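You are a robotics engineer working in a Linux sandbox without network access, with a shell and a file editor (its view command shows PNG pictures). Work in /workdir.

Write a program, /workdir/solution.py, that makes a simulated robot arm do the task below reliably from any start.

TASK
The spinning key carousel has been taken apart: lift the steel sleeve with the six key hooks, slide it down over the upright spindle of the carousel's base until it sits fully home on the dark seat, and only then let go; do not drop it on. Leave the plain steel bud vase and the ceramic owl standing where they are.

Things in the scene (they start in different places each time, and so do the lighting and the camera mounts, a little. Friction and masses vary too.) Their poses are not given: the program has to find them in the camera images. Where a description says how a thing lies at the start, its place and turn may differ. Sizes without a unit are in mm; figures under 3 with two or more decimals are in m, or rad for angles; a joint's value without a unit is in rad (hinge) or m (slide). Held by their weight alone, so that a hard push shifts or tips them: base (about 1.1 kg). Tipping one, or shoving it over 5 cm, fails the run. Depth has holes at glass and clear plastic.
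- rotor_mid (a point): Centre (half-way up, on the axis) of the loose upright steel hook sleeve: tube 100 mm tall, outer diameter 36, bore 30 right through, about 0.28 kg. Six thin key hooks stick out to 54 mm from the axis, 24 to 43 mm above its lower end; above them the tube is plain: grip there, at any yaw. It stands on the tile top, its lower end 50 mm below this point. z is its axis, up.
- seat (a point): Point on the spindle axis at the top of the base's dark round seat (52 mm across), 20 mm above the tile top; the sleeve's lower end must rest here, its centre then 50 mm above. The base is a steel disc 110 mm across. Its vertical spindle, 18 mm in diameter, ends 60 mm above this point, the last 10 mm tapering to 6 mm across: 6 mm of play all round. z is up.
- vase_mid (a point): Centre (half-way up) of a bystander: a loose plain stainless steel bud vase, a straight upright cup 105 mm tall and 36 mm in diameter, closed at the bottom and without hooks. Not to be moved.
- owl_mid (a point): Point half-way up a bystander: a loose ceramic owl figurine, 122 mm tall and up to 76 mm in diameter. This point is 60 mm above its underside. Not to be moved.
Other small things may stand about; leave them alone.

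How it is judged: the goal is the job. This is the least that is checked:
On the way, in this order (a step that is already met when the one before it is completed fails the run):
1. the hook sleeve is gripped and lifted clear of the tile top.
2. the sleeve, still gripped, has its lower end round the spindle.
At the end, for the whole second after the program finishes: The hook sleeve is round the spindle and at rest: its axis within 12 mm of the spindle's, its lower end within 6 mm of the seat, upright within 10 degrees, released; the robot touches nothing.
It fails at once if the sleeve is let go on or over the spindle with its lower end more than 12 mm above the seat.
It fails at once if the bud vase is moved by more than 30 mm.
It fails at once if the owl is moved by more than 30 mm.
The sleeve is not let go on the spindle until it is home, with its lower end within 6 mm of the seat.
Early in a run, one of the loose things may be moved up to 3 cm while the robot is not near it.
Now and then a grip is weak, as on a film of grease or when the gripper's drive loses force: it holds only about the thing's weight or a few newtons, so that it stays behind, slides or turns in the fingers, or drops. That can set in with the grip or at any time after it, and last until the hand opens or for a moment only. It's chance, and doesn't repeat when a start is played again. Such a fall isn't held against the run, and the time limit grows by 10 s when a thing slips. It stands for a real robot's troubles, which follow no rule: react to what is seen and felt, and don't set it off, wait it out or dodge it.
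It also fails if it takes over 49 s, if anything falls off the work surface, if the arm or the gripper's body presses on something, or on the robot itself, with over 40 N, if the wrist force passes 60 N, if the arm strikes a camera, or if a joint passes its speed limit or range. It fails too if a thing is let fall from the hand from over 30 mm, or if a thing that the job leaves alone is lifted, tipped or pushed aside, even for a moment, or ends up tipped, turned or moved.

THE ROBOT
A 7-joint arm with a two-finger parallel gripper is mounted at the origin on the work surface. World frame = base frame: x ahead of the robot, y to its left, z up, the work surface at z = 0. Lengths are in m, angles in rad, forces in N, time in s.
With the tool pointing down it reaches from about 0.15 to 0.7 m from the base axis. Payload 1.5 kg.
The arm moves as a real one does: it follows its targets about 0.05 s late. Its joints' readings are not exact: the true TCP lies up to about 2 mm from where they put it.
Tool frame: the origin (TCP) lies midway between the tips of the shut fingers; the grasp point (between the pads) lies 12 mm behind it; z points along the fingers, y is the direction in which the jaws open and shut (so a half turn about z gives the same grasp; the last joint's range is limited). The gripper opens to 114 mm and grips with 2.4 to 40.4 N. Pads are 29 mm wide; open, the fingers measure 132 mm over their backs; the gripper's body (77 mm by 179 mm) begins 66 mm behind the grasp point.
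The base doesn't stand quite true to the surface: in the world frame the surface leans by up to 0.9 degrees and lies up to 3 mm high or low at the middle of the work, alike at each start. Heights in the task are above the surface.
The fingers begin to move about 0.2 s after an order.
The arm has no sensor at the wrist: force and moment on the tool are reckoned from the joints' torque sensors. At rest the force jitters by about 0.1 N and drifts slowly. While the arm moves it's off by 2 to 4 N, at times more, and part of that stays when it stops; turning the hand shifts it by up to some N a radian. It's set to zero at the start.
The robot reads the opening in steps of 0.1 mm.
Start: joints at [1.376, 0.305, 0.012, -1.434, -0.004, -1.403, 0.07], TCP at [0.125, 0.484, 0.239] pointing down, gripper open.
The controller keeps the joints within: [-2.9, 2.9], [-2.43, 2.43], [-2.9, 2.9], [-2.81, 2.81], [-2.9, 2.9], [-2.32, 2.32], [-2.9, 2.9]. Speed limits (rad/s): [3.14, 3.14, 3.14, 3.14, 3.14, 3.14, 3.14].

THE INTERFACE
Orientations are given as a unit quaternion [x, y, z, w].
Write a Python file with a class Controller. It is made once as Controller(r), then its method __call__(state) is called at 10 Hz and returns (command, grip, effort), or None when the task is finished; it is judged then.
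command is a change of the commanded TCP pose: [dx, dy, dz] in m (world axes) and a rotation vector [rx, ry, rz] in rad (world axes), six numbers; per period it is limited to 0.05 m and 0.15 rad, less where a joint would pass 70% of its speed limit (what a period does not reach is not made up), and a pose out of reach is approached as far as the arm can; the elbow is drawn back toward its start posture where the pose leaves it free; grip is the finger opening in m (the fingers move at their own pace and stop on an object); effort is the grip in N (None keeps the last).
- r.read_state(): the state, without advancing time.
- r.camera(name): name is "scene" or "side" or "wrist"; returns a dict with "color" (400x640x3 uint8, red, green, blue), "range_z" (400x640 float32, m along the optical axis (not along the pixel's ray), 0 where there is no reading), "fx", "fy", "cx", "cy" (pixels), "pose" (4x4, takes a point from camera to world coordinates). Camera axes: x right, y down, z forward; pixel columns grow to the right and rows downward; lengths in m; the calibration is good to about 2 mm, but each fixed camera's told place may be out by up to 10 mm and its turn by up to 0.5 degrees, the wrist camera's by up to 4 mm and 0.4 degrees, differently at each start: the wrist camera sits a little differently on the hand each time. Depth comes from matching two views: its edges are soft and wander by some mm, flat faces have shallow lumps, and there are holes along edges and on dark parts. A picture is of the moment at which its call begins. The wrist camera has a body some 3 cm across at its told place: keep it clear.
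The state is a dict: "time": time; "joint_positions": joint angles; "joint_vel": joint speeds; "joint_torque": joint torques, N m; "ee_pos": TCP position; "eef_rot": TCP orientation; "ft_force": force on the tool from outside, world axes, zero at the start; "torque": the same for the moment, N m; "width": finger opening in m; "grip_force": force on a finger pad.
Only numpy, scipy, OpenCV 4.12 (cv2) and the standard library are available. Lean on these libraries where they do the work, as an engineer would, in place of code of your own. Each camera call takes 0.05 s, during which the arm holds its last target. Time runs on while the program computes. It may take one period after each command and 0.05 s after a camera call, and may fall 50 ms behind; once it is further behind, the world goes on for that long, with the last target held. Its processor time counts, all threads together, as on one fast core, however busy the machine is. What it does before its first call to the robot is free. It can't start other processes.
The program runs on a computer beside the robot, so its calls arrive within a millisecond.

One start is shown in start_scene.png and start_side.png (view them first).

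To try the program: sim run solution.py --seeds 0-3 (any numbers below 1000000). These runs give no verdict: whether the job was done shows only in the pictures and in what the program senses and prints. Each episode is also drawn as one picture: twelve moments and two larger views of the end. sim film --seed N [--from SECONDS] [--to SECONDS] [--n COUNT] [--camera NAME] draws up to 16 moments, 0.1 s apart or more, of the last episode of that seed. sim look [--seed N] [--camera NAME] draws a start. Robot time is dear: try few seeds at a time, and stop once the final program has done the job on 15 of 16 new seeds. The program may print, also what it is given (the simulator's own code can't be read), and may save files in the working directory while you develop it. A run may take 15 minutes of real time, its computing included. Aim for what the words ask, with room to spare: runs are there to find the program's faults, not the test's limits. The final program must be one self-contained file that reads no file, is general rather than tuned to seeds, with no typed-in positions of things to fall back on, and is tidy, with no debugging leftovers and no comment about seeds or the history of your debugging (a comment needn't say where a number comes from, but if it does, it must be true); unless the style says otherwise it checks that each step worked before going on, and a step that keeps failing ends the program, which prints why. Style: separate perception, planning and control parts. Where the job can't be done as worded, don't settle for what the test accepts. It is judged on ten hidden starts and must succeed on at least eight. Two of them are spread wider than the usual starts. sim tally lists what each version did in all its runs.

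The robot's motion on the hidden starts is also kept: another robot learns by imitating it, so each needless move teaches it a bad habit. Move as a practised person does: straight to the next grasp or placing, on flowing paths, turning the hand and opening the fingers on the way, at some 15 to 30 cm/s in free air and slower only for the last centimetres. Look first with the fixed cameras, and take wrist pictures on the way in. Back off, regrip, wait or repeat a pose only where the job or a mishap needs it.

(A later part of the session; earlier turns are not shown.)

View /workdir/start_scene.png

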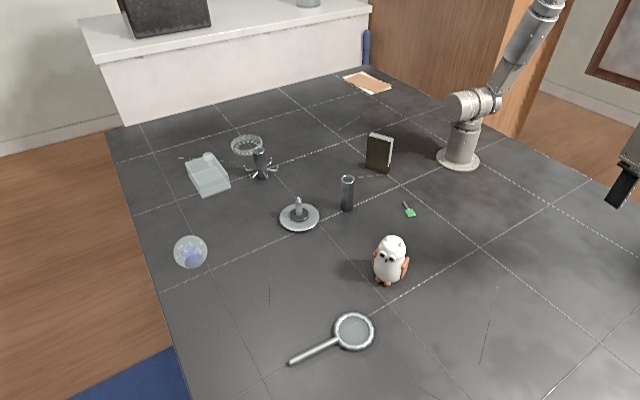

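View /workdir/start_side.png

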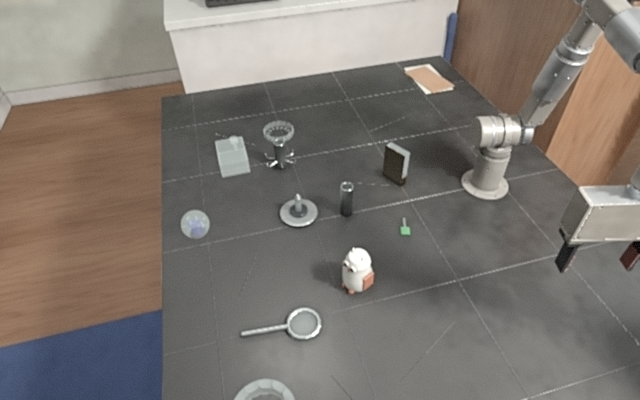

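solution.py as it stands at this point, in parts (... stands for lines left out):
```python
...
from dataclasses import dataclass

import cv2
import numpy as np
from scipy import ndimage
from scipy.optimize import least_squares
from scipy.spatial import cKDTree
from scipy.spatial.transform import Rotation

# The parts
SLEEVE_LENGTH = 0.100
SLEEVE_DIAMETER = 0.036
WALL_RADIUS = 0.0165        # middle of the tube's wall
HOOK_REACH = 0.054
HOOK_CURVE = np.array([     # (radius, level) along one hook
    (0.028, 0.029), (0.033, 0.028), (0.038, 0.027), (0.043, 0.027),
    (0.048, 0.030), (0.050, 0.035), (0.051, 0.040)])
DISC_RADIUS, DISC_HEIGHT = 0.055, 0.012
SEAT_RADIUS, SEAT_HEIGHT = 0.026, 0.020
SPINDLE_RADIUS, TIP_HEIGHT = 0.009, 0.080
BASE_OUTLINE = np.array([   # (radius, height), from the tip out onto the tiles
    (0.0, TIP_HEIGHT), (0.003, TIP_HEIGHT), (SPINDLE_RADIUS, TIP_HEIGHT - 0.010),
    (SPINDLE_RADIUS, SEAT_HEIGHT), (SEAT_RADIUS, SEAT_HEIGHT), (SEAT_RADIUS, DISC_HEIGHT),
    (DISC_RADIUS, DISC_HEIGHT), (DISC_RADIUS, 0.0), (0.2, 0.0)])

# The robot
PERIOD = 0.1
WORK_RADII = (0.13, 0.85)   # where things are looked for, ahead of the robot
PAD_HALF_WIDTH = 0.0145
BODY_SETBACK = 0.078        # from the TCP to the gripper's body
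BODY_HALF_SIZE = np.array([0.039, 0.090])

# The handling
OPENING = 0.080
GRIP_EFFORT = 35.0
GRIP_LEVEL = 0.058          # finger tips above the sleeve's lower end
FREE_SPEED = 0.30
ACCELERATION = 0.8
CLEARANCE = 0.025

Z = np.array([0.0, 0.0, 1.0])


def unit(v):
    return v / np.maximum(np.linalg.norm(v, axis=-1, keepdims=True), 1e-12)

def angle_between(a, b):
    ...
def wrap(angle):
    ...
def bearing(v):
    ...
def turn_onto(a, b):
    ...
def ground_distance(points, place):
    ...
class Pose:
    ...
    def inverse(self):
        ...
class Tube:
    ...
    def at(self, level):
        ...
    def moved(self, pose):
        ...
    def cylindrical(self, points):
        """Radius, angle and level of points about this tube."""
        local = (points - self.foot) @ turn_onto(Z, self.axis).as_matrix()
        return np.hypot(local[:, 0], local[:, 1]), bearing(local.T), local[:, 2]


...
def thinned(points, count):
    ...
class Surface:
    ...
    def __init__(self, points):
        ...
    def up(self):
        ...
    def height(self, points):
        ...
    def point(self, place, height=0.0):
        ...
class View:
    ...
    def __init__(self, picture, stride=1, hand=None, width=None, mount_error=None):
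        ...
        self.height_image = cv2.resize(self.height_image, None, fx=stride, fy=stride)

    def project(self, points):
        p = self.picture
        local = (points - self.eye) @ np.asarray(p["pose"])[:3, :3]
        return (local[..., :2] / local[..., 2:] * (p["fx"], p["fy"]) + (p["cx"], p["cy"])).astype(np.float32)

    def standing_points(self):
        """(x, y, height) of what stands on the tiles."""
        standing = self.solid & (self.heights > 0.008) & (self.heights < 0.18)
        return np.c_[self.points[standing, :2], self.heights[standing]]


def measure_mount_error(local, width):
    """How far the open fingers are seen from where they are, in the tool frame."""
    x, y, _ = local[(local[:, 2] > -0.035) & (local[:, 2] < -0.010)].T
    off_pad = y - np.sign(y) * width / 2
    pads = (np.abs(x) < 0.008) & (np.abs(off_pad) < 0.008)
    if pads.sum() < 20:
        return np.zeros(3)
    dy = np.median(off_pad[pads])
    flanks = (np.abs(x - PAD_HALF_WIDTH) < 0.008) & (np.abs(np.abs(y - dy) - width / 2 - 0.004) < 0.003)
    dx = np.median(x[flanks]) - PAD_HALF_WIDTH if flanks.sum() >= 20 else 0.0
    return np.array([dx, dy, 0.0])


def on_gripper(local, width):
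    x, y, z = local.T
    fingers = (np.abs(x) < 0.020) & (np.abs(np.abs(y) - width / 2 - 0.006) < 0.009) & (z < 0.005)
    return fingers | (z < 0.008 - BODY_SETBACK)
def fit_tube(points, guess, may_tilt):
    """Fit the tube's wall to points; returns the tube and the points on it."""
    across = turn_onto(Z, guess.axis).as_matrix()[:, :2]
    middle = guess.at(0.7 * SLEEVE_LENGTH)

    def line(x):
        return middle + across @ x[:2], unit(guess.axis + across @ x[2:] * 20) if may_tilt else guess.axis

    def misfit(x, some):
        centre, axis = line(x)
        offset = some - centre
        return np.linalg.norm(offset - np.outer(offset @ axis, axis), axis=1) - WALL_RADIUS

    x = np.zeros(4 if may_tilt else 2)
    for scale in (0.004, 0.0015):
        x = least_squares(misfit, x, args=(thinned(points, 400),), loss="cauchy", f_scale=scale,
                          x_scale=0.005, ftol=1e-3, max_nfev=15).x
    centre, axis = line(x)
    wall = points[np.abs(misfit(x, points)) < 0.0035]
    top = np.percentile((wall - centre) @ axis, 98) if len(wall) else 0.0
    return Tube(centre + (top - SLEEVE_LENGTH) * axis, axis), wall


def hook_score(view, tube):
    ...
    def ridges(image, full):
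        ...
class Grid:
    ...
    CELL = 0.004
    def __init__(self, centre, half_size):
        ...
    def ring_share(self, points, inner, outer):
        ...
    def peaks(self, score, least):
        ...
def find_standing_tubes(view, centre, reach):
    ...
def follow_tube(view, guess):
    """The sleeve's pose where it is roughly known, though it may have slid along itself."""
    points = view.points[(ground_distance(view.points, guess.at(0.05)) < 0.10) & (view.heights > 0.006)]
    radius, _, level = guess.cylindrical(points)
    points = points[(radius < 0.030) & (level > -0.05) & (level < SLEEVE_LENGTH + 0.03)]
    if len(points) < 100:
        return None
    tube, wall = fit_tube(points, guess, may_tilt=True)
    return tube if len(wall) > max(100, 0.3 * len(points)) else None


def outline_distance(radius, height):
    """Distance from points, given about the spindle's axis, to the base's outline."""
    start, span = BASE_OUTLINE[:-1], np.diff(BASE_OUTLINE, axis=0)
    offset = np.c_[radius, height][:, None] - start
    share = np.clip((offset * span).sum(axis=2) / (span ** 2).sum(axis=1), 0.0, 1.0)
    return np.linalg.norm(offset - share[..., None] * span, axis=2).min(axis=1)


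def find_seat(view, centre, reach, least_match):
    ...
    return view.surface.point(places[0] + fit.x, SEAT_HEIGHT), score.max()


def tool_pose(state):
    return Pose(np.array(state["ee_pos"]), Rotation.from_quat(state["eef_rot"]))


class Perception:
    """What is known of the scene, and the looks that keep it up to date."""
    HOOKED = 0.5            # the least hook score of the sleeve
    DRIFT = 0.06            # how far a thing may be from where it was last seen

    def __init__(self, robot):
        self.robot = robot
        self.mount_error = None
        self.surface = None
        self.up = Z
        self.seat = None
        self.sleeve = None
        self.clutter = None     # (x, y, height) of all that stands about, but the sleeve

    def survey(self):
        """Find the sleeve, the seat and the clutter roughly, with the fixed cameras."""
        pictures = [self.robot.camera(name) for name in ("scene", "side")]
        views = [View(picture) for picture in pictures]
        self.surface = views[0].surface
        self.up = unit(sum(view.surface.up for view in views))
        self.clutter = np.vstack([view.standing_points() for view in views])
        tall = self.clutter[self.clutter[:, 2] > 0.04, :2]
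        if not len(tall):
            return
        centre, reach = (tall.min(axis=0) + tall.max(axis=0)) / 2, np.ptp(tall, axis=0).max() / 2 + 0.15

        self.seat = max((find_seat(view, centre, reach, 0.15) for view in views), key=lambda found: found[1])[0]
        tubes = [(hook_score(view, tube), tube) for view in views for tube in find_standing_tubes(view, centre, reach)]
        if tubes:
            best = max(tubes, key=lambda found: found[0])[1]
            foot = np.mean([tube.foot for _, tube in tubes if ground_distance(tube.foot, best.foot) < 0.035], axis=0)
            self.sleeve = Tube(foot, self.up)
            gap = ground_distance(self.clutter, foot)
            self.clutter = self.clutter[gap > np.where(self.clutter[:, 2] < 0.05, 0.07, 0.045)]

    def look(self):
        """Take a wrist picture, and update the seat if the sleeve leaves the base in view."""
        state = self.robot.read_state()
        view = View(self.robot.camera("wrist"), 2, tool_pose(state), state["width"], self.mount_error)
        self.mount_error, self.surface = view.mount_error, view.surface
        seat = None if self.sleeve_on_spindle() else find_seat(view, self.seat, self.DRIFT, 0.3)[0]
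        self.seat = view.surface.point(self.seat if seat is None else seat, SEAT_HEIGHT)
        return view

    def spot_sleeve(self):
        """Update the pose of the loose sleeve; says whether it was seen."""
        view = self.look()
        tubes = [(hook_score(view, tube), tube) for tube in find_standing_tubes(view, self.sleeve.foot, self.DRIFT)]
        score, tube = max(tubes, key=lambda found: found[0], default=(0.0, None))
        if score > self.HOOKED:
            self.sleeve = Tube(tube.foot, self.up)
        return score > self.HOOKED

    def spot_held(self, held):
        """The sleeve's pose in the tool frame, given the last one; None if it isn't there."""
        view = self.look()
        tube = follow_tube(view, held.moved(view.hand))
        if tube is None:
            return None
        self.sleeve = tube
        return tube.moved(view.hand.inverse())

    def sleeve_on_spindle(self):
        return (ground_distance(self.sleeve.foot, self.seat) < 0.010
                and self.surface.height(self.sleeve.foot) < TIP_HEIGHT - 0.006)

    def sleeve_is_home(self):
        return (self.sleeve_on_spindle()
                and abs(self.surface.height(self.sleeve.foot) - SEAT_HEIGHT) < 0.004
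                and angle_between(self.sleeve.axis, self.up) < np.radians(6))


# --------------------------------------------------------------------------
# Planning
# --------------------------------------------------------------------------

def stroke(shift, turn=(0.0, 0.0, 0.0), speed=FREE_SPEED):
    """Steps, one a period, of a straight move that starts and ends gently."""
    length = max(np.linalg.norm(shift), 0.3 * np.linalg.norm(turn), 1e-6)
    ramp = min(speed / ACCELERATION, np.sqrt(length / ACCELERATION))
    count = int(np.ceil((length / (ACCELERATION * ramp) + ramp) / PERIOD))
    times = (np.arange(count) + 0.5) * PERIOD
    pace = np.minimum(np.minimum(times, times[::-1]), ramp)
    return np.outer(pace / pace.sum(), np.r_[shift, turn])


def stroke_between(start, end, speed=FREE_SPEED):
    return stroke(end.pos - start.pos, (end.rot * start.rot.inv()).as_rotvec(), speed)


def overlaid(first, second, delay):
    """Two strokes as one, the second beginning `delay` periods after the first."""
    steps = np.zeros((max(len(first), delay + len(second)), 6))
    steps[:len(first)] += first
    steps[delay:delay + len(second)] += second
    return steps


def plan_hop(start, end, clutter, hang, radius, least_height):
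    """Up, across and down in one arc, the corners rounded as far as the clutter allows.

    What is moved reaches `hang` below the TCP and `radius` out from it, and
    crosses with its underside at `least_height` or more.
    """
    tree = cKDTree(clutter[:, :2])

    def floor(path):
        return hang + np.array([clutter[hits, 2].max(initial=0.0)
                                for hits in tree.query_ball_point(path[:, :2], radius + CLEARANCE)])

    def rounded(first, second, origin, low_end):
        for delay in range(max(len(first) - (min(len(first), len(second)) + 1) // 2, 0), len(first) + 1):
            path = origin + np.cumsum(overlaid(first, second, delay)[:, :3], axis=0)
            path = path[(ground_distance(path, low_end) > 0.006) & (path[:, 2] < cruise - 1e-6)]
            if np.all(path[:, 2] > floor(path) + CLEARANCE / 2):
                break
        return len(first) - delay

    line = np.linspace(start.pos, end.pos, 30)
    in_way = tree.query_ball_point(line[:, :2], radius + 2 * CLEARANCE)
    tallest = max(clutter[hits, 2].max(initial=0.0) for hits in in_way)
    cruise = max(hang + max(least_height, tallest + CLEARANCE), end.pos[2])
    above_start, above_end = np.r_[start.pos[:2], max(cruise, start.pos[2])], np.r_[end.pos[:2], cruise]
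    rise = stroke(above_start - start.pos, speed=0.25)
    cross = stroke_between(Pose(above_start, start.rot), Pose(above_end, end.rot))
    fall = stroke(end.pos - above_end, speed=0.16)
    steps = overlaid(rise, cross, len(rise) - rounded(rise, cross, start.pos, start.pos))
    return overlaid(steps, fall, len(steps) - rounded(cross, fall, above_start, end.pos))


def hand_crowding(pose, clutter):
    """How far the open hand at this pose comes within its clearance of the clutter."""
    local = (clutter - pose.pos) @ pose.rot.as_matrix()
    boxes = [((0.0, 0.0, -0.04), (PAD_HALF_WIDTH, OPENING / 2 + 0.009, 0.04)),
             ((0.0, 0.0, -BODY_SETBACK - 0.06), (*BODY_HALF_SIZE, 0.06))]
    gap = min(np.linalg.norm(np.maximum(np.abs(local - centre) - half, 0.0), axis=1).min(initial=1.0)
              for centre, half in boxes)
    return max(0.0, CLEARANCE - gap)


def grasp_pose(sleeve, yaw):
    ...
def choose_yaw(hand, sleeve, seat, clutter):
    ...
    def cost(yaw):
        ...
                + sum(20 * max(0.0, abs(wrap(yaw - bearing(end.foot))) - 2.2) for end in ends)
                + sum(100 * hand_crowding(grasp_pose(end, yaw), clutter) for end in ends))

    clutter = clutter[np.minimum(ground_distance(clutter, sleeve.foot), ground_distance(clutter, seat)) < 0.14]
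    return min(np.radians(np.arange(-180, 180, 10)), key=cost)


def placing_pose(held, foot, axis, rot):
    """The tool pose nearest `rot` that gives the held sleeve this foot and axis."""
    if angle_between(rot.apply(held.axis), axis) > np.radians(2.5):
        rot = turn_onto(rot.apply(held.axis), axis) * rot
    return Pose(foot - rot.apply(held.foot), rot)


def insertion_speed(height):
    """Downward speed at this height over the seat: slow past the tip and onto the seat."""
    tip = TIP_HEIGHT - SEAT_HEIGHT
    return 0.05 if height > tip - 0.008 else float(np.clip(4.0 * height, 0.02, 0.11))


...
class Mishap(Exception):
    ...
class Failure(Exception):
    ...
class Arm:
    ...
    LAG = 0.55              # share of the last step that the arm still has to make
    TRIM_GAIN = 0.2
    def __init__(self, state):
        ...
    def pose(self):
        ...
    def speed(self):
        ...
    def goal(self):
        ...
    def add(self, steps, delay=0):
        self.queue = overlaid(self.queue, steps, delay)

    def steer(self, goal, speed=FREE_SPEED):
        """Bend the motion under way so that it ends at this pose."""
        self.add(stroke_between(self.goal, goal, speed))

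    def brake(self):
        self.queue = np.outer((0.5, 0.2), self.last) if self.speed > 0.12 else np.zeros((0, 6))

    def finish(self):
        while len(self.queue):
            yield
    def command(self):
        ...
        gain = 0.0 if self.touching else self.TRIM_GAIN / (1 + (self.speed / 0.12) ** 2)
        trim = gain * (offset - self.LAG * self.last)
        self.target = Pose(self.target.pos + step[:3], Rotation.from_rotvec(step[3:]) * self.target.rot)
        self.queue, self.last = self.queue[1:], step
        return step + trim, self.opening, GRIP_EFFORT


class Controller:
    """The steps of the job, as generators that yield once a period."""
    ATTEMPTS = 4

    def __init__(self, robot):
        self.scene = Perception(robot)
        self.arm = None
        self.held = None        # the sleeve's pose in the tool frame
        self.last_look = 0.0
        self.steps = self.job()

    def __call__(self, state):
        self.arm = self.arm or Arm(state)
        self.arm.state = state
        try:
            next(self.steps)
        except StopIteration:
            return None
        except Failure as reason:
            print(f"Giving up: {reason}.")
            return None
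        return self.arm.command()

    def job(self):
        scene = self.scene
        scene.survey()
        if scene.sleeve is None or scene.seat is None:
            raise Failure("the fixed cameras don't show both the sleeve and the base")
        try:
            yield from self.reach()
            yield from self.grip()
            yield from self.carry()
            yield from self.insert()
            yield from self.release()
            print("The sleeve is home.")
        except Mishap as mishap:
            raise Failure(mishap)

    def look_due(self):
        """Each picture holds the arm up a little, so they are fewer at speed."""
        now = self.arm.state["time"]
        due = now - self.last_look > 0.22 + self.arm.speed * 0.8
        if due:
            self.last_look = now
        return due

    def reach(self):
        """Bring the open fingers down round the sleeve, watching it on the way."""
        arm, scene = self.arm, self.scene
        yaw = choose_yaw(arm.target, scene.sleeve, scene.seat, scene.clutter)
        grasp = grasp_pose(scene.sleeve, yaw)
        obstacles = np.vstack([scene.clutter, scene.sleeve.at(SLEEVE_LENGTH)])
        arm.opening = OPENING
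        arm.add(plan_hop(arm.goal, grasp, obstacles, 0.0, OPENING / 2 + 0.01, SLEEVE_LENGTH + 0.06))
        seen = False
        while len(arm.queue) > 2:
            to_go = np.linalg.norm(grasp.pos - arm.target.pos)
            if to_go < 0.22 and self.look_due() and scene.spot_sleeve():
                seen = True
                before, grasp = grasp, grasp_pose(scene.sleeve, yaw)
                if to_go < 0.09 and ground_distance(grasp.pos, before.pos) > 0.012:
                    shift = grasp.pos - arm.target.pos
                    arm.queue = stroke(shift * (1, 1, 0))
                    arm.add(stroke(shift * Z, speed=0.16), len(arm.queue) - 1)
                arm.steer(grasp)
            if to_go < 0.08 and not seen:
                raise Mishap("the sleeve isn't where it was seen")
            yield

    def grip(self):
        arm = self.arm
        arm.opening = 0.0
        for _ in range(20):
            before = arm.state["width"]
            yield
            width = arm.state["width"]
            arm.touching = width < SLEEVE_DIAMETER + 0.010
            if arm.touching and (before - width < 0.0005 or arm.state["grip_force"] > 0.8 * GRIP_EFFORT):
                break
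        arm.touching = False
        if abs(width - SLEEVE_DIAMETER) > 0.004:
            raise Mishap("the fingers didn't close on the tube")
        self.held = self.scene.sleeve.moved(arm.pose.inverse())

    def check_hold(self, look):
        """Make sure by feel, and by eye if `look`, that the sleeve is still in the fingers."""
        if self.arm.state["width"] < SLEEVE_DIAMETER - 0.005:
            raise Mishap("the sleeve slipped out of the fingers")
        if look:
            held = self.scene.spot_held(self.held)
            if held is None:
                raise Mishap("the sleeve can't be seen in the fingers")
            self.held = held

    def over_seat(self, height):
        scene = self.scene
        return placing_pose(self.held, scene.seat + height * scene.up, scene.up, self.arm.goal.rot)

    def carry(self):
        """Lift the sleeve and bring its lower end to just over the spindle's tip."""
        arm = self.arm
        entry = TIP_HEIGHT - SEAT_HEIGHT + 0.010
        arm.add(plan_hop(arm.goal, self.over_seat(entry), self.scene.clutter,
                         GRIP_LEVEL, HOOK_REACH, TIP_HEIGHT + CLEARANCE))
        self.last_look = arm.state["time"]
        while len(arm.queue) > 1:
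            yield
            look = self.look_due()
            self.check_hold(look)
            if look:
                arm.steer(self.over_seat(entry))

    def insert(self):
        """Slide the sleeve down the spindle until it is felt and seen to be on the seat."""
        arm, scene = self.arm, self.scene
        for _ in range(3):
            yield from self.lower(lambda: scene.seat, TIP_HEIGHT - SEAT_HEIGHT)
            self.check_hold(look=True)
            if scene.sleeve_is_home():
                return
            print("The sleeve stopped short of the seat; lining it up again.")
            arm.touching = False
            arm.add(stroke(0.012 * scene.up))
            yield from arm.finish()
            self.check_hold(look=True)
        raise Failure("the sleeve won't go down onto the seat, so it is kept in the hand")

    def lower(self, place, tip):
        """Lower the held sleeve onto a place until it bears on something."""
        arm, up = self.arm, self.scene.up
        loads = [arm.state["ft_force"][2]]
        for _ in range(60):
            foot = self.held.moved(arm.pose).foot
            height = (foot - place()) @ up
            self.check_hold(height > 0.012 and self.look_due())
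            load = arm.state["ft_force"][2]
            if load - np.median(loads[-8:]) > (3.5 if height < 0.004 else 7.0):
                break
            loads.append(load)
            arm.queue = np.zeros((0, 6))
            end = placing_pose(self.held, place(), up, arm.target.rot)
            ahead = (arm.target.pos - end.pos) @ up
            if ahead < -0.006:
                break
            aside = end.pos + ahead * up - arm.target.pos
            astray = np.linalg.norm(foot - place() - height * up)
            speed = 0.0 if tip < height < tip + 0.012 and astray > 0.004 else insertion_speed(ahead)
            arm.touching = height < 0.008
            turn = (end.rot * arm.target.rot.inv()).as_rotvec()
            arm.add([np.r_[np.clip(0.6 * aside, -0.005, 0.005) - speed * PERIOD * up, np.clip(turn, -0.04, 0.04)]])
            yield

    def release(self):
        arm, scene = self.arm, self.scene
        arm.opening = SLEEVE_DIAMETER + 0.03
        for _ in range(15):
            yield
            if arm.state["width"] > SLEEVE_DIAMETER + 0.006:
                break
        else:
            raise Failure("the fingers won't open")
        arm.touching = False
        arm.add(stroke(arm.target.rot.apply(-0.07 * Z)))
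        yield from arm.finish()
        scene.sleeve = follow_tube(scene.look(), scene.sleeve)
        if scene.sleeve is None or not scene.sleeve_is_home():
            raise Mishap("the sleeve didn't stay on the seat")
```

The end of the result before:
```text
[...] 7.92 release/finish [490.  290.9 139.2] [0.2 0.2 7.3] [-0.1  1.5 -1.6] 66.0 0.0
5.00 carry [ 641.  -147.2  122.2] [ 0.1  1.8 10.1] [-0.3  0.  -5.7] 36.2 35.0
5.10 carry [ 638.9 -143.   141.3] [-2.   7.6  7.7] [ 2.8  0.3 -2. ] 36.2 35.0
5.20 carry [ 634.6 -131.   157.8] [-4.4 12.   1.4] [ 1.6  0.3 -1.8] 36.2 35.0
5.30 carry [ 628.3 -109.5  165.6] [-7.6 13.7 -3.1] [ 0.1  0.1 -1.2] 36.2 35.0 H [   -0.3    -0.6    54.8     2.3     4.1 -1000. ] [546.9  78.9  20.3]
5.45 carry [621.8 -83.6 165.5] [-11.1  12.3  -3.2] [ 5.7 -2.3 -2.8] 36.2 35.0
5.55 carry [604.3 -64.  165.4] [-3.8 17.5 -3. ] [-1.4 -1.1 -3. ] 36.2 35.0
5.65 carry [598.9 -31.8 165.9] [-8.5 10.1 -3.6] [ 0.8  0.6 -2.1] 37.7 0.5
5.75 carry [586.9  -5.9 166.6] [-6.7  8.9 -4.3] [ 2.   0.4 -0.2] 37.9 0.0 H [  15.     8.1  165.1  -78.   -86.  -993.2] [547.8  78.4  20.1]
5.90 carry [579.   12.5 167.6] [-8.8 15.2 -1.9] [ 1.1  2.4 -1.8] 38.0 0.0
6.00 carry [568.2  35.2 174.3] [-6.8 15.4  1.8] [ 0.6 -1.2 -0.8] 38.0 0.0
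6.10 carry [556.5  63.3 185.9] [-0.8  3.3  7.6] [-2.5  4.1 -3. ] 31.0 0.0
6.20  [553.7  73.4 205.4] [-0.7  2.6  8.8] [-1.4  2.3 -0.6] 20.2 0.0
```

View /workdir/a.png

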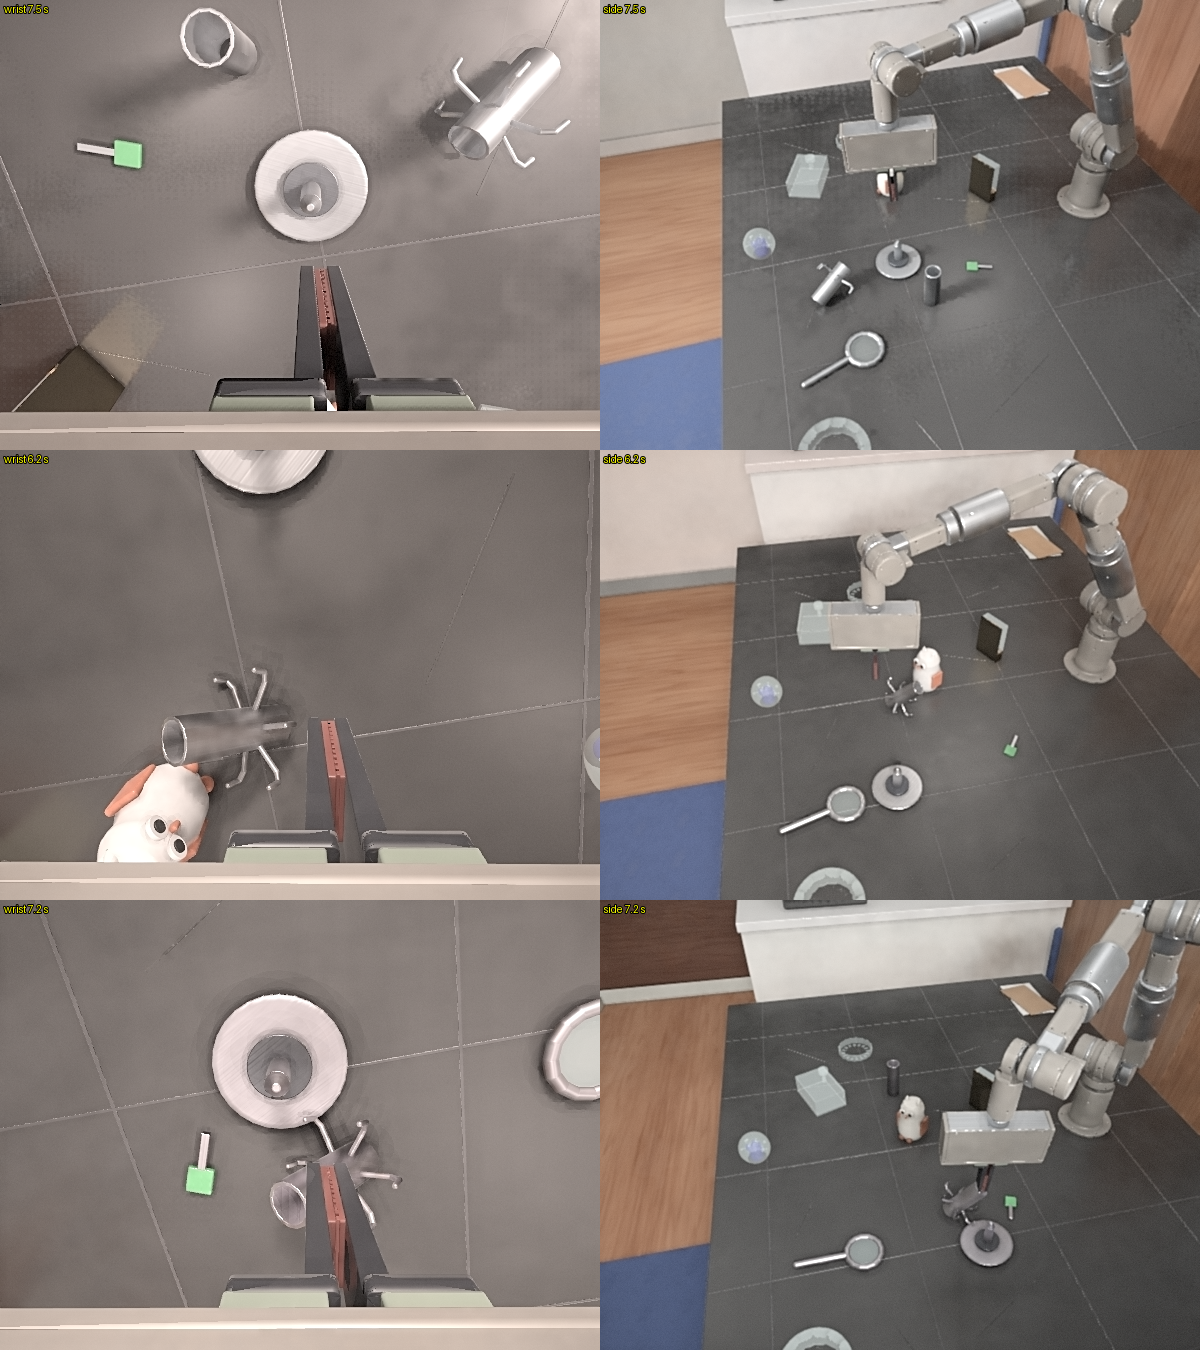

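```bash
cd /workdir; cp solution.py v1.py; python3 - <<'E'
s=open('solution.py').read()
def rep(a,b):
    global s
    assert s.count(a)==1,(s.count(a),a)
    s=s.replace(a,b)
def between(a,b,new):
    global s
    i=s.index(a);j=s.index(b,i) if b else len(s)
    s=s[:i]+new+s[j:]
rep('''DISC_RADIUS, DISC_HEIGHT = ''','''LEAN = np.radians(45)       # tilt at which the sleeve rests on its lower edge and two hooks
DISC_RADIUS, DISC_HEIGHT = ''')
rep('''PAD_HALF_WIDTH = 0.0145
''','''SHOULDER_HEIGHT, UPPER_ARM, FOREARM, HAND_LENGTH = 0.202, 0.438, 0.372, 0.319
PAD_HALF_WIDTH = 0.0145
GRASP_SETBACK = 0.012       # from the TCP to the grasp point
''')
between('OPENING = 0.080','FREE_SPEED','''OPENING = 0.080
NARROW_OPENING = 0.060      # for letting go, and for a fallen sleeve
GRIP_EFFORT = 35.0
GRIP_LEVEL = 0.070          # grasp point above the sleeve's lower end
STANDING = np.radians(10)   # the most tilt of a sleeve that counts as standing
MOST_SKEW = np.radians(45)  # between fingers and sleeve, if it is to go on the spindle
''')
between('    def standing_points','def measure_mount_error','''    def standing_points(self):
        """(x, y, height) of what stands on the tiles."""
        standing = self.solid & (self.heights > 0.008) & (self.heights < 0.18)
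        return np.c_[self.points[standing, :2], self.heights[standing]]

    def glass_points(self):
        """(x, y, assumed height) of what leaves large holes in the depth picture."""
        p = self.picture
        holes = cv2.erode((p["range_z"] == 0).astype(np.uint8), np.ones((7, 7), np.uint8))
        rows, cols = thinned(np.argwhere(holes), 3000).T
        rays = np.c_[(cols - p["cx"]) / p["fx"], (rows - p["cy"]) / p["fy"], np.ones(len(rows))]
        rays = rays @ np.asarray(p["pose"])[:3, :3].T
        rays = rays[rays[:, 2] < -0.1]
        places = self.eye + rays * (0.03 - self.eye[2]) / rays[:, 2:]
        return places[ground_distance(places, (0.0, 0.0)) < WORK_RADII[1]] + 0.03 * Z


''')
rep('''def outline_distance''','''def find_fallen_tubes(view):
    """Tubes in any pose, each taken both ways up: lines on which surface normals meet."""
    points = view.points[view.solid & (view.heights > 0.015) & (view.heights < 0.13)]
    if len(points) < 100:
        return []
    some = thinned(points, 1200)
    patches = points[cKDTree(points).query(some, 16)[1]]
    patches -= patches.mean(axis=1, keepdims=True)
    normals = np.linalg.eigh(patches.transpose(0, 2, 1) @ patches)[1][..., 0]
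    inward = normals * np.sign(np.sum(normals * (some - view.eye), axis=1, keepdims=True))
    cores = some + inward * SLEEVE_DIAMETER / 2

    random = np.random.default_rng(0)
    tubes = []
    while len(tubes) < 8 and len(cores) > 30:
        a, b = cores[random.integers(len(cores), size=(2, 1500))]
        usable = np.flatnonzero(np.abs(np.linalg.norm(b - a, axis=1) - 0.055) < 0.030)[:300]
        if not len(usable):
            break
        middles, axes = (a + b)[usable] / 2, unit(b - a)[usable]
        along = axes @ cores.T - np.sum(axes * middles, axis=1, keepdims=True)
        aside = np.where(np.abs(along) < 0.07, cdist(middles, cores, "sqeuclidean") - along ** 2, 1.0)
        best = np.argmax(np.sum(aside < 0.004 ** 2, axis=1))
        middle = middles[best] + np.median(along[best, aside[best] < 0.004 ** 2]) * axes[best]
        tubes += [follow_tube(view, Tube(middle - axis * SLEEVE_LENGTH / 2, axis))
                  for axis in (axes[best], -axes[best])]
        cores = cores[aside[best] > 0.025 ** 2]
    return [tube for tube in tubes if tube is not None]


def apart_from(sleeve, points, margin):
    """The points that aren't of the sleeve."""
    radius, level = sleeve.cylindrical(points)
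    width = np.where(level < 0.043 + margin, HOOK_REACH, SLEEVE_DIAMETER / 2)
    return points[(radius > width + margin) | (np.abs(level - SLEEVE_LENGTH / 2) > SLEEVE_LENGTH / 2 + margin)]


def outline_distance''')
rep("from scipy.spatial.transform","from scipy.spatial.distance import cdist\nfrom scipy.spatial.transform")
between('''        """Radius, angle and level''','# ------','''        """Radius and level of points about this tube."""
        level = (points - self.foot) @ self.axis
        return np.linalg.norm(points - self.foot - np.outer(level, self.axis), axis=1), level


''')
rep("radius, _, level = guess","radius, level = guess")
between('''        centre, axis = line(x)
        offset''','    x = np.zeros(4','''        return Tube(*line(x)).cylindrical(some)[0] - WALL_RADIUS

''')
between('class Perception','    def sleeve_on_spindle','''class Perception:
    """What is known of the scene, and the looks that keep it up to date."""
    HOOKED = 0.5            # the least hook score of the sleeve
    DRIFT = 0.06            # how far a thing may be from where it was last seen

    def __init__(self, robot):
        self.robot = robot
        self.mount_error = None
        self.surface = None
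        self.up = Z
        self.seat = None
        self.seat_seen_close = False
        self.sleeve = None
        self.clutter = None     # (x, y, height) of all that stands about, but the sleeve

    def fixed_views(self):
        return [View(self.robot.camera(name)) for name in ("scene", "side")]

    def survey(self):
        """Find the sleeve, the seat and the clutter roughly, with the fixed cameras."""
        views = self.fixed_views()
        self.surface = views[0].surface
        self.up = unit(sum(view.surface.up for view in views))
        standing = np.vstack([view.standing_points() for view in views])
        tall = standing[standing[:, 2] > 0.04, :2]
        if not len(tall):
            return
        centre, reach = (tall.min(axis=0) + tall.max(axis=0)) / 2, np.ptp(tall, axis=0).max() / 2 + 0.15

        seats = [find_seat(view, centre, reach, 0.12) for view in views]
        self.seat = max(seats, key=lambda found: found[1])[0]
        tubes = [(hook_score(view, tube), tube)
                 for view in views for tube in find_standing_tubes(view, centre, reach)]
        if tubes:
            best = max(tubes, key=lambda found: found[0])[1]
            feet = [tube.foot for _, tube in tubes if ground_distance(tube.foot, best.foot) < 0.035]
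            self.sleeve = Tube(np.mean(feet, axis=0), self.up)
            self.clutter = apart_from(self.sleeve, np.vstack([standing, views[0].glass_points()]), 0.022)

    def places_to_search(self):
        """Where the fixed cameras show something new on the tiles, or a standing tube."""
        views = self.fixed_views()
        points = np.vstack([view.standing_points() for view in views])
        points = points[(points[:, 2] > 0.02) & (points[:, 2] < 0.11)]
        new = points[cKDTree(self.clutter).query(points)[0] > 0.015]
        grid = Grid(self.sleeve.foot, 0.6)
        places = list(grid.peaks(grid.ring_share(new, 0.0, 0.04), 0.08))
        return places + [tube.foot[:2] for tube in find_standing_tubes(views[0], self.sleeve.foot, 0.6)]

    def look(self):
        """Take a wrist picture, and update the seat if the sleeve leaves the base in view."""
        state = self.robot.read_state()
        view = View(self.robot.camera("wrist"), 2, tool_pose(state), state["width"], self.mount_error)
        self.mount_error, self.surface = view.mount_error, view.surface
        seat = None if self.sleeve_on_spindle() else find_seat(view, self.seat, self.DRIFT, 0.3)[0]
        self.seat_seen_close |= seat is not None
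        self.seat = view.surface.point(self.seat if seat is None else seat, SEAT_HEIGHT)
        return view

    def spot_sleeve(self):
        """Update the loose sleeve's pose from near where it was; says whether it was seen."""
        view = self.look()
        tubes = find_standing_tubes(view, self.sleeve.foot, self.DRIFT)
        return self.identify(view, tubes) or self.identify(view, [follow_tube(view, self.sleeve)])

    def search_sleeve(self):
        """Look for the sleeve in any pose, all over the picture; says whether it was seen."""
        view = self.look()
        return (self.identify(view, find_standing_tubes(view, view.hand.pos, 0.3))
                or self.identify(view, [follow_tube(view, Tube(self.seat, self.up))])
                or self.identify(view, find_fallen_tubes(view)))

    def identify(self, view, tubes):
        """Take the tube with hooks for the sleeve, and the rest of the picture for clutter."""
        scored = [(hook_score(view, tube), tube) for tube in tubes if tube is not None]
        score, tube = max(scored, key=lambda found: found[0], default=(0.0, None))
        if score < self.HOOKED:
            return False
        self.sleeve = tube
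        tiles = cKDTree(thinned(view.points[view.heights < 0.004, :2], 15000), balanced_tree=False)
        stale = tiles.query(self.clutter[:, :2], distance_upper_bound=0.005)[0] < 0.005
        fresh = apart_from(tube, thinned(view.standing_points(), 2000), 0.012)
        self.clutter = np.vstack([self.clutter[~stale], fresh])
        return True

    def spot_held(self, held):
        """The sleeve's pose in the tool frame, given the last one; None if it isn't seen there."""
        view = self.look()
        tube = follow_tube(view, held.moved(view.hand))
        if tube is None or tube.moved(view.hand.inverse()).at(SLEEVE_LENGTH)[2] > 0.005:
            return None
        self.sleeve = tube
        return tube.moved(view.hand.inverse())

    def confirm_home(self):
        """Look once more at the sleeve that was let go on the seat."""
        tube = follow_tube(self.look(), self.sleeve)
        self.sleeve = tube or self.sleeve
        return tube is not None and self.sleeve_is_home()

''')
rep("def plan_hop(start, end, clutter, hang, radius, least_height):","def plan_hop(start, end, clutter, hang, radius, least_height, way_in=-Z):")
rep('''    What is moved reaches `hang` below the TCP and `radius` out from it, and
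    crosses with its underside at `least_height` or more.''','''    What is moved reaches `hang` below the TCP and `radius` out from it.  It crosses
    with its underside at `least_height` or more, and comes down along `way_in`.''')
rep('''    above_start, above_end = np.r_[start.pos[:2], max(cruise, start.pos[2])], np.r_[end.pos[:2], cruise]
''','''    above_start = np.r_[start.pos[:2], max(cruise, start.pos[2])]
    above_end = end.pos + way_in * (cruise - end.pos[2]) / way_in[2]
''')
between('def hand_crowding','def placing_pose','''def hand_gap(pose, clutter, opening):
    """Distance from the open hand at this pose to the clutter."""
    local = np.abs((clutter - pose.pos) @ pose.rot.as_matrix() + np.reshape((0.04, BODY_SETBACK + 0.06), (2, 1, 1)) * Z)
    half_sizes = np.array([[(PAD_HALF_WIDTH, opening / 2 + 0.009, 0.04)], [(*BODY_HALF_SIZE, 0.06)]])
    return np.linalg.norm(np.maximum(local - half_sizes, 0.0), axis=2).min(initial=1.0)


def posture(pose):
    """Shoulder-to-wrist distance and the three wrist angles for a tool pose, elbow up."""
    wrist = pose.pos - pose.rot.apply(HAND_LENGTH * Z) - SHOULDER_HEIGHT * Z
    stretch = np.linalg.norm(wrist)
    spread = np.arccos(np.clip((stretch ** 2 + FOREARM ** 2 - UPPER_ARM ** 2) / (2 * stretch * FOREARM), -1, 1))
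    forearm = Rotation.from_euler("ZY", (bearing(wrist), angle_between(unit(wrist), Z) + spread))
    roll, bend, spin = (forearm.inv() * pose.rot).as_euler("ZYZ")
    return stretch, roll, bend, wrap(spin + np.pi)


def pose_cost(pose, start, clutter, opening):
    """How awkward it is to bring the hand from `start` to `pose`; infinite if it can't be done."""
    stretch, roll, bend, spin = posture(pose)
    gap = hand_gap(pose, clutter, opening)
    if gap < 0.003 or stretch > UPPER_ARM + FOREARM:
        return np.inf
    excesses = (10 * (stretch - 0.76), abs(roll) - 1.3, 2 * (0.45 - bend), bend - 2.0, 2 * (abs(spin) - 2.2),
                2 * (abs(spin - posture(start)[3]) - 2.4), 20 * (CLEARANCE - gap))
    return (pose.rot * start.rot.inv()).magnitude() + 5 * np.maximum(excesses, 0.0).sum()


def cheapest(options, cost):
    costs = [cost(option) for option in options]
    return options[np.argmin(costs)] if np.isfinite(min(costs, default=np.inf)) else None


def grasp_pose(sleeve, rot):
    """The hand on the plain part of the tube, further from the hooks if it comes askew."""
    level = GRIP_LEVEL + 0.008 * np.linalg.norm(np.cross(rot.apply(Z), sleeve.axis))
    return Pose(sleeve.at(level) + rot.apply(GRASP_SETBACK * Z), rot)


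def grasp_standing(hand, sleeve, seat, clutter):
    """The hand's turn that suits both ends of the carry and lets the camera see the base coming."""
    ends = (sleeve, Tube(seat, sleeve.axis))
    near = [thinned(clutter[ground_distance(clutter, end.foot) < 0.14], 1500) for end in ends]

    def cost(rot):
        blind = abs(wrap(bearing(rot.apply((1.0, 0.0, 0.0))) - bearing(seat - sleeve.foot))) - np.radians(100)
        return 6 * max(0.0, blind) * (ground_distance(seat, sleeve.foot) > DISC_RADIUS) + sum(
            pose_cost(grasp_pose(end, rot), hand, points, OPENING) for end, points in zip(ends, near))

    tilt = turn_onto(Z, sleeve.axis)
    yaws = bearing(hand.rot.apply((1.0, 0.0, 0.0))) + np.radians(np.arange(0, 360, 10))
    return cheapest([tilt * Rotation.from_euler("xz", (np.pi, yaw)) for yaw in yaws], cost)


def grasp_fallen(hand, sleeve, clutter):
    """The hand's turn for a fallen sleeve: jaws level, leaning toward its upper end as room allows."""
    tilt = angle_between(sleeve.axis, Z)
    near = thinned(clutter[ground_distance(clutter, sleeve.foot) < 0.3], 4000)

    def cost(rot):
        skew = angle_between(-rot.apply(Z), sleeve.axis)
        return pose_cost(grasp_pose(sleeve, rot), hand, near, NARROW_OPENING) + 1.5 * skew + 3 * (skew > MOST_SKEW)

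    return cheapest([Rotation.from_euler("xzyz", (np.pi, flip, lean, bearing(sleeve.axis)))
                     for lean in np.radians(np.arange(-20, 36, 5)) if 0 <= tilt - lean <= np.radians(100)
                     for flip in (0.0, np.pi)], cost)


def skew_of(held):
    return angle_between(held.axis, -Z)


def turns_about_vertical(rot):
    return [Rotation.from_euler("z", yaw) * rot for yaw in np.radians(np.arange(-120, 121, 20))]


def seating_turn(hand, held, seat, up, clutter):
    """The hand's turn for putting the held sleeve on the seat."""
    rot = placing_pose(held, seat, up, hand.rot).rot
    if skew_of(held) < STANDING:
        return rot
    near = thinned(clutter[ground_distance(clutter, seat) < 0.25], 3000)
    return cheapest(turns_about_vertical(rot), lambda rot: sum(
        pose_cost(placing_pose(held, seat + height * up, up, rot), hand, near, NARROW_OPENING)
        for height in (0.0, TIP_HEIGHT)))


def plan_set_down(hand, held, tilt, surface, clutter):
    """Where nearby to rest the held sleeve at this tilt: its pose there and the hand's turn."""
    sleeve = held.moved(hand)
    spots = sleeve.at(0.04)[:2] + np.mgrid[-8:9, -8:9].reshape(2, -1).T * 0.02
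    gaps = cKDTree(clutter[:, :2]).query(spots)[0]
    costs = (ground_distance(spots, sleeve.at(0.04))
             + 10 * np.maximum(HOOK_REACH + 0.010 + 0.06 * np.sin(tilt) - gaps, 0.0)
             + 10 * np.maximum(np.abs(ground_distance(spots, (0.0, 0.0)) - 0.55) - 0.2 + 0.15 * np.sin(tilt), 0.0))
    middle = surface.point(spots[np.argmin(costs)], 0.04 * np.cos(tilt) + SLEEVE_DIAMETER / 2 * np.sin(tilt))
    axis = unit(surface.up * np.cos(tilt) + unit(sleeve.axis * (1, 1, 0)) * np.sin(tilt))
    near = thinned(clutter[ground_distance(clutter, middle) < 0.25], 2000)

    def pose(rot):
        return Pose(middle - rot.apply(held.at(0.04)), rot)

    rot = cheapest(turns_about_vertical(turn_onto(sleeve.axis, axis) * hand.rot),
                   lambda rot: pose_cost(pose(rot), hand, near, NARROW_OPENING))
    return None if rot is None else pose(rot)


''')
rep('"""Where nearby to rest the held sleeve at this tilt: its pose there and the hand\'s turn."""','"""The tool pose that rests the held sleeve at this tilt, on free tiles nearby."""')
between('def insertion_speed','# ------','''def lowering_speed(height, tip):
    """Downward speed at this height over the resting place: slow past the tip and at the end."""
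    return 0.05 if abs(height - tip - 0.004) < 0.012 else float(np.clip(4.0 * height, 0.02, 0.11))


''')
between('class Controller',None,'''class Controller:
    """The steps of the job, as generators that yield once a period."""
    ATTEMPTS = 6
    BUMP_FORCE = 20.0

    def __init__(self, robot):
        self.scene = Perception(robot)
        self.arm = None
        self.held = None        # the sleeve's pose in the tool frame
        self.as_gripped = None  # the same, when the fingers closed
        self.last_look = 0.0
        self.steps = self.job()

    def __call__(self, state):
        self.arm = self.arm or Arm(state)
        self.arm.state = state
        try:
            next(self.steps)
        except StopIteration:
            return None
        except Failure as reason:
            print(f"Giving up: {reason}.")
            return None
        return self.arm.command()

    def job(self):
        scene = self.scene
        scene.survey()
        if scene.sleeve is None or scene.seat is None:
            scene.survey()
        if scene.sleeve is None or scene.seat is None:
            raise Failure("the fixed cameras don't show both the sleeve and the base")
        for attempt in range(self.ATTEMPTS):
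            try:
                if attempt:
                    yield from self.find_again()
                yield from self.reach(seen=attempt > 0)
                yield from self.grip()
                if skew_of(self.held) > MOST_SKEW + 0.05:
                    yield from self.set_down(LEAN)
                    raise Mishap("the fallen sleeve had to be propped on its hooks for a new grip")
                if not scene.sleeve_on_spindle():
                    yield from self.carry()
                yield from self.insert()
                yield from self.let_go()
                yield from self.withdraw()
                if not scene.confirm_home():
                    raise Mishap("the sleeve didn't stay on the seat")
                print("The sleeve is home.")
                return
            except Mishap as mishap:
                print(f"Attempt {attempt + 1}: {mishap}.")
        raise Failure(f"the sleeve isn't home after {self.ATTEMPTS} attempts")

    # Watching

    def look_due(self):
        """Each picture holds the arm up a little, so they are fewer at speed."""
        interval = 0.0 if self.insecure() else 0.28 if self.arm.speed < 0.21 else 0.68
        return self.arm.state["time"] - self.last_look > interval

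    def bumped(self):
        return np.linalg.norm(self.arm.state["ft_force"]) > self.BUMP_FORCE

    def insecure(self):
        return (self.arm.state["grip_force"] < GRIP_EFFORT / 3
                or np.linalg.norm(self.held.foot - self.as_gripped.foot) > 0.010)

    def check_hold(self, look):
        """Feel that the sleeve is still held; if `look`, see how, and say whether it was seen."""
        state = self.arm.state
        if state["width"] < SLEEVE_DIAMETER - 0.005:
            self.scene.sleeve = self.held.moved(self.arm.pose)
            raise Mishap("the sleeve slipped out of the fingers")
        if not look or skew_of(self.as_gripped) > MOST_SKEW + 0.05:
            return False
        self.last_look = state["time"]
        held = self.scene.spot_held(self.held)
        self.held = held or self.held
        return held is not None

    # The job's steps

    def reach(self, seen):
        """Bring the open fingers round the sleeve, watching it on the way in."""
        arm, scene = self.arm, self.scene
        if angle_between(scene.sleeve.axis, scene.up) < STANDING:
            arm.opening, rot = OPENING, grasp_standing(arm.goal, scene.sleeve, scene.seat, scene.clutter)
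        else:
            arm.opening, rot = NARROW_OPENING, grasp_fallen(arm.goal, scene.sleeve, scene.clutter)
        if rot is None:
            raise Failure("the sleeve lies where or so that the hand can't take it")
        grasp, way_in = grasp_pose(scene.sleeve, rot), rot.apply(Z)
        if np.linalg.norm(np.cross(grasp.pos - arm.goal.pos, way_in)) < 0.012:
            arm.steer(grasp, 0.16)
        else:
            obstacles = np.vstack([scene.clutter, scene.sleeve.at(SLEEVE_LENGTH)])
            arm.add(plan_hop(arm.goal, grasp, obstacles, 0.0, OPENING / 2 + 0.01, SLEEVE_LENGTH + 0.06, way_in))

        looks = [0.125, 0.090, 0.060, 0.030]
        while len(arm.queue) > (2 if arm.opening == OPENING else 0):
            to_go = np.linalg.norm(grasp.pos - arm.target.pos)
            if looks and to_go < looks[0]:
                looks = [distance for distance in looks if distance < to_go]
                seen |= scene.spot_sleeve()
                before, grasp = grasp, grasp_pose(scene.sleeve, rot)
                if to_go < 0.09 and np.linalg.norm(grasp.pos - before.pos) > 0.012:
                    arm.sidestep(grasp.pos, way_in)
                arm.steer(grasp)
            if to_go < 0.06 and not seen:
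                raise Mishap("the sleeve isn't where it was seen")
            if self.bumped():
                arm.queue = stroke(-0.04 * way_in)
                yield from arm.finish()
                raise Mishap("the hand met something on its way to the sleeve")
            yield

    def grip(self):
        arm = self.arm
        arm.opening = 0.0
        for _ in range(20):
            before = arm.state["width"]
            yield
            width, firm = arm.state["width"], arm.state["grip_force"] > 0.8 * GRIP_EFFORT
            arm.touching = width < SLEEVE_DIAMETER + 0.010
            if arm.touching and (firm or abs(before - width) < 0.0003):
                break
        arm.touching = False
        if abs(width - SLEEVE_DIAMETER) > 0.004:
            raise Mishap("the fingers didn't close on the tube")
        self.held = self.as_gripped = self.scene.sleeve.moved(arm.pose.inverse())
        self.last_look = arm.state["time"]
        if self.insecure():
            raise Mishap("the grip felt weak")

    def carry(self):
        """Lift the sleeve and bring its lower end to just over the spindle's tip."""
        arm, scene = self.arm, self.scene
        rot = seating_turn(arm.goal, self.held, scene.seat, scene.up, scene.clutter)
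        if rot is None:
            raise Failure("there is no room for the hand at the base")

        def entry(rot):
            return placing_pose(self.held, scene.seat + (SPINDLE_LENGTH + 0.010) * scene.up, scene.up, rot)

        arm.add(plan_hop(arm.goal, entry(rot), scene.clutter, hang_of(self.held), HOOK_REACH, TIP_HEIGHT + CLEARANCE))
        deadline = arm.state["time"] + 2 * PERIOD * len(arm.queue)
        while len(arm.queue) > 1 and arm.state["time"] < deadline:
            yield
            if self.check_hold(self.look_due()):
                arm.steer(entry(arm.goal.rot))
            foot = self.held.moved(arm.pose).foot
            nearly_there = ground_distance(foot, scene.seat) < 0.10 and scene.surface.height(foot) > TIP_HEIGHT
            if self.bumped() or self.insecure() and not nearly_there and not scene.sleeve_on_spindle():
                yield from self.set_down(0.0)
                raise Mishap("the hold wasn't sure, so the sleeve was set down for a new grip")
            if self.insecure() and ground_distance(foot, scene.seat) < 0.004:
                break
        if not scene.seat_seen_close:
            yield from self.set_down(0.0)
            yield from self.withdraw()
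            raise Failure("the wrist camera doesn't show the base where the fixed cameras did")

    def insert(self):
        """Slide the sleeve down the spindle until it is felt and seen to be on the seat."""
        arm, scene = self.arm, self.scene
        for _ in range(3):
            yield from self.lower(lambda: Tube(scene.seat, scene.up), SPINDLE_LENGTH)
            if self.check_hold(look=True) and scene.sleeve_is_home():
                return
            print("The sleeve stopped short of the seat; lining it up again.")
            arm.touching = False
            arm.add(stroke(0.012 * scene.up))
            yield from arm.finish()
            self.check_hold(look=True)
        raise Failure("the sleeve won't go down onto the seat, so it is kept in the hand")

    def lower(self, resting, tip=np.inf):
        """Lower the held sleeve into the pose `resting()` until it bears on something.

        It passes the height `tip` only when lined up.
        """
        arm, up = self.arm, self.scene.up
        arm.queue = np.zeros((0, 6))
        loads = [arm.state["ft_force"][2]]
        for _ in range(60):
            offset = self.held.moved(arm.pose).foot - resting().foot
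            height = offset @ up
            self.check_hold(height > 0.012 and self.look_due())
            end = placing_pose(self.held, resting().foot, resting().axis, arm.target.rot)
            ahead = (arm.target.pos - end.pos) @ up
            load = arm.state["ft_force"][2]
            if load - np.median(loads[-8:]) > (3.5 if height < 0.003 else 7.0) or ahead < -0.006:
                break
            loads.append(load)
            astray = tip < height < tip + 0.014 and np.linalg.norm(offset - height * up) > 0.004
            down = 0.0 if astray else lowering_speed(ahead, tip) * PERIOD
            aside = np.clip(0.6 * (end.pos + ahead * up - arm.target.pos), -0.005, 0.005)
            turn = np.clip((end.rot * arm.target.rot.inv()).as_rotvec(), -0.04, 0.04)
            arm.touching = height < 0.008
            arm.add([np.r_[aside - down * up, turn]])
            yield

    def let_go(self):
        arm = self.arm
        arm.opening = max(arm.opening, NARROW_OPENING)
        for _ in range(15):
            if arm.state["width"] > SLEEVE_DIAMETER + 0.006:
                arm.touching = False
                return
            yield
        raise Failure("the fingers won't open")

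    def withdraw(self):
        self.arm.add(stroke(self.arm.target.rot.apply(-0.07 * Z)))
        yield from self.arm.finish()

    # After a mishap

    def set_down(self, tilt):
        """Rest the held sleeve on free tiles nearby, at this tilt, and let go."""
        arm, scene = self.arm, self.scene
        arm.brake()
        rest = plan_set_down(arm.goal, self.held, tilt, scene.surface, scene.clutter)
        if rest is None:
            raise Failure("there is no room to set the sleeve down")
        resting = self.held.moved(rest)

        def hover():
            return placing_pose(self.held, resting.foot + 0.012 * scene.up, resting.axis, rest.rot)

        if ground_distance(rest.pos, arm.goal.pos) < 0.03 and (rest.rot * arm.goal.rot.inv()).magnitude() < 0.4:
            arm.steer(hover())
        else:
            arm.add(plan_hop(arm.goal, hover(), scene.clutter, hang_of(self.held), HOOK_REACH, CLEARANCE))
        while len(arm.queue) > 2 and not self.bumped():
            yield
            if self.check_hold(self.look_due()):
                arm.steer(hover())
        yield from self.lower(lambda: resting)
        self.check_hold(look=True)
        scene.sleeve = self.held.moved(arm.pose)
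        if (scene.sleeve.foot - resting.foot) @ scene.up > 0.022:
            raise Failure("the sleeve can't be set down, so it is kept in the hand")
        yield from self.let_go()
        if skew_of(self.held) > STANDING:
            yield from self.withdraw()

    def find_again(self):
        """Open the hand and find the sleeve: from here, from higher up, then from other places."""
        arm, scene = self.arm, self.scene
        arm.brake()
        arm.opening = OPENING if angle_between(arm.target.rot.apply(Z), -Z) < STANDING else NARROW_OPENING
        yield from self.let_go()
        yield from arm.finish()
        if (yield from self.watch_sleeve()) or (yield from self.watch_from_above(scene.sleeve.at(0.05))):
            return
        for place in scene.places_to_search()[:3]:
            if (yield from self.watch_from_above(place)):
                return
        raise Failure("the sleeve can't be found again")

    def watch_from_above(self, place):
        arm = self.arm
        arm.add(plan_hop(arm.goal, vantage(place, arm.goal.rot), self.scene.clutter, 0.0, OPENING, 0.0))
        yield from arm.finish()
        return (yield from self.watch_sleeve())

    def watch_sleeve(self):
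        """Look until the sleeve is seen at rest; says whether it was."""
        scene, before, misses = self.scene, None, 0
        for _ in range(12):
            if scene.search_sleeve():
                ends = np.r_[scene.sleeve.foot, scene.sleeve.at(SLEEVE_LENGTH)]
                if before is not None and np.abs(ends - before).max() < 0.003:
                    return True
                before = ends
            else:
                misses += 1
                if misses > (1 if before is None else 4):
                    break
            yield
        return False
''')
rep('''def turns_about_vertical''','''def hang_of(held):
    """How far the held sleeve can reach below the TCP while it is turned upright."""
    return np.linalg.norm(held.foot) + 0.02 * np.sin(skew_of(held))


def vantage(place, rot):
    """A pose, pointing down and within reach, from which the wrist camera overlooks a place."""
    place = place[:2] * min(1.0, 0.66 / np.linalg.norm(place[:2]))
    return Pose(np.r_[place, 0.20], turn_onto(rot.apply(Z), -Z) * rot)


def turns_about_vertical''')
rep('''    def brake(self):''','''    def sidestep(self, pos, way_in):
        """Line up with a place first, then go on to it along `way_in`."""
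        shift = pos - self.target.pos
        along = (shift @ way_in) * way_in
        self.queue = stroke(shift - along)
        self.add(stroke(along, speed=0.16), len(self.queue) - 1)

    def brake(self):''')
rep("BASE_OUTLINE = np","SPINDLE_LENGTH = TIP_HEIGHT - SEAT_HEIGHT\nBASE_OUTLINE = np")
s=s.replace("speed=0.16","speed=APPROACH_SPEED").replace("grasp, 0.16","grasp, APPROACH_SPEED").replace("FREE_SPEED = 0.30\n","FREE_SPEED = 0.30\nAPPROACH_SPEED = 0.16\n")
open('solution.py','w').write(s)
E
cat > go.sh <<'E'
# usage: go.sh seeds [faults]
if [ -n "$2" ]; then (cat solution.py harness.py inject.py; echo "FAULTS=$2") > dev.py; else cat solution.py harness.py > dev.py; fi
sim run dev.py --seeds $1 | grep -v -e printed: | sed 's/(forces.*limit)//'
E
bash go.sh 0-3 "{879340:('carry',4,'weak',999),883616:('carry',9,.038,2),897259:('carry',4,.038,2),897794:('carry',12,.038,2)}"
```

```text
seed 0: ran (1.49 s, 0.09 s of it while the program computed)
  peaks : {'wrist_N': 0.15, 'joint_speed': 0.01}
    Giving up: the sleeve lies where or so that the hand can't take it.
    fault ('carry', 4, 'weak', 999)
    log 879340 off 223.3 h -6.5 tilt 0.0 pics 2 hang [0. 0.]
seed 1: ran (1.47 s, 0.07 s of it while the program computed)
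  peaks : {'wrist_N': 0.15, 'joint_speed': 0.01}
    Giving up: the sleeve lies where or so that the hand can't take it.
    fault ('carry', 9, 0.038, 2)
    log 883616 off 245.6 h 3.4 tilt 0.0 pics 2 hang [0. 0.]
seed 2: ran (1.49 s, 0.09 s of it while the program computed)
  peaks : {'wrist_N': 0.15, 'joint_speed': 0.01}
    Giving up: the sleeve lies where or so that the hand can't take it.
    fault ('carry', 4, 0.038, 2)
    log 897259 off 225.1 h 0.7 tilt 0.0 pics 2 hang [0. 0.]
seed 3: ran (1.5 s, 0.1 s of it while the program computed)
  peaks : {'wrist_N': 0.15, 'joint_speed': 0.01}
    Giving up: the sleeve lies where or so that the hand can't take it.
    fault ('carry', 12, 0.038, 2)
    log 897794 off 364.6 h 4.0 tilt 0.0 pics 2 hang [0. 0.]
4 run
```

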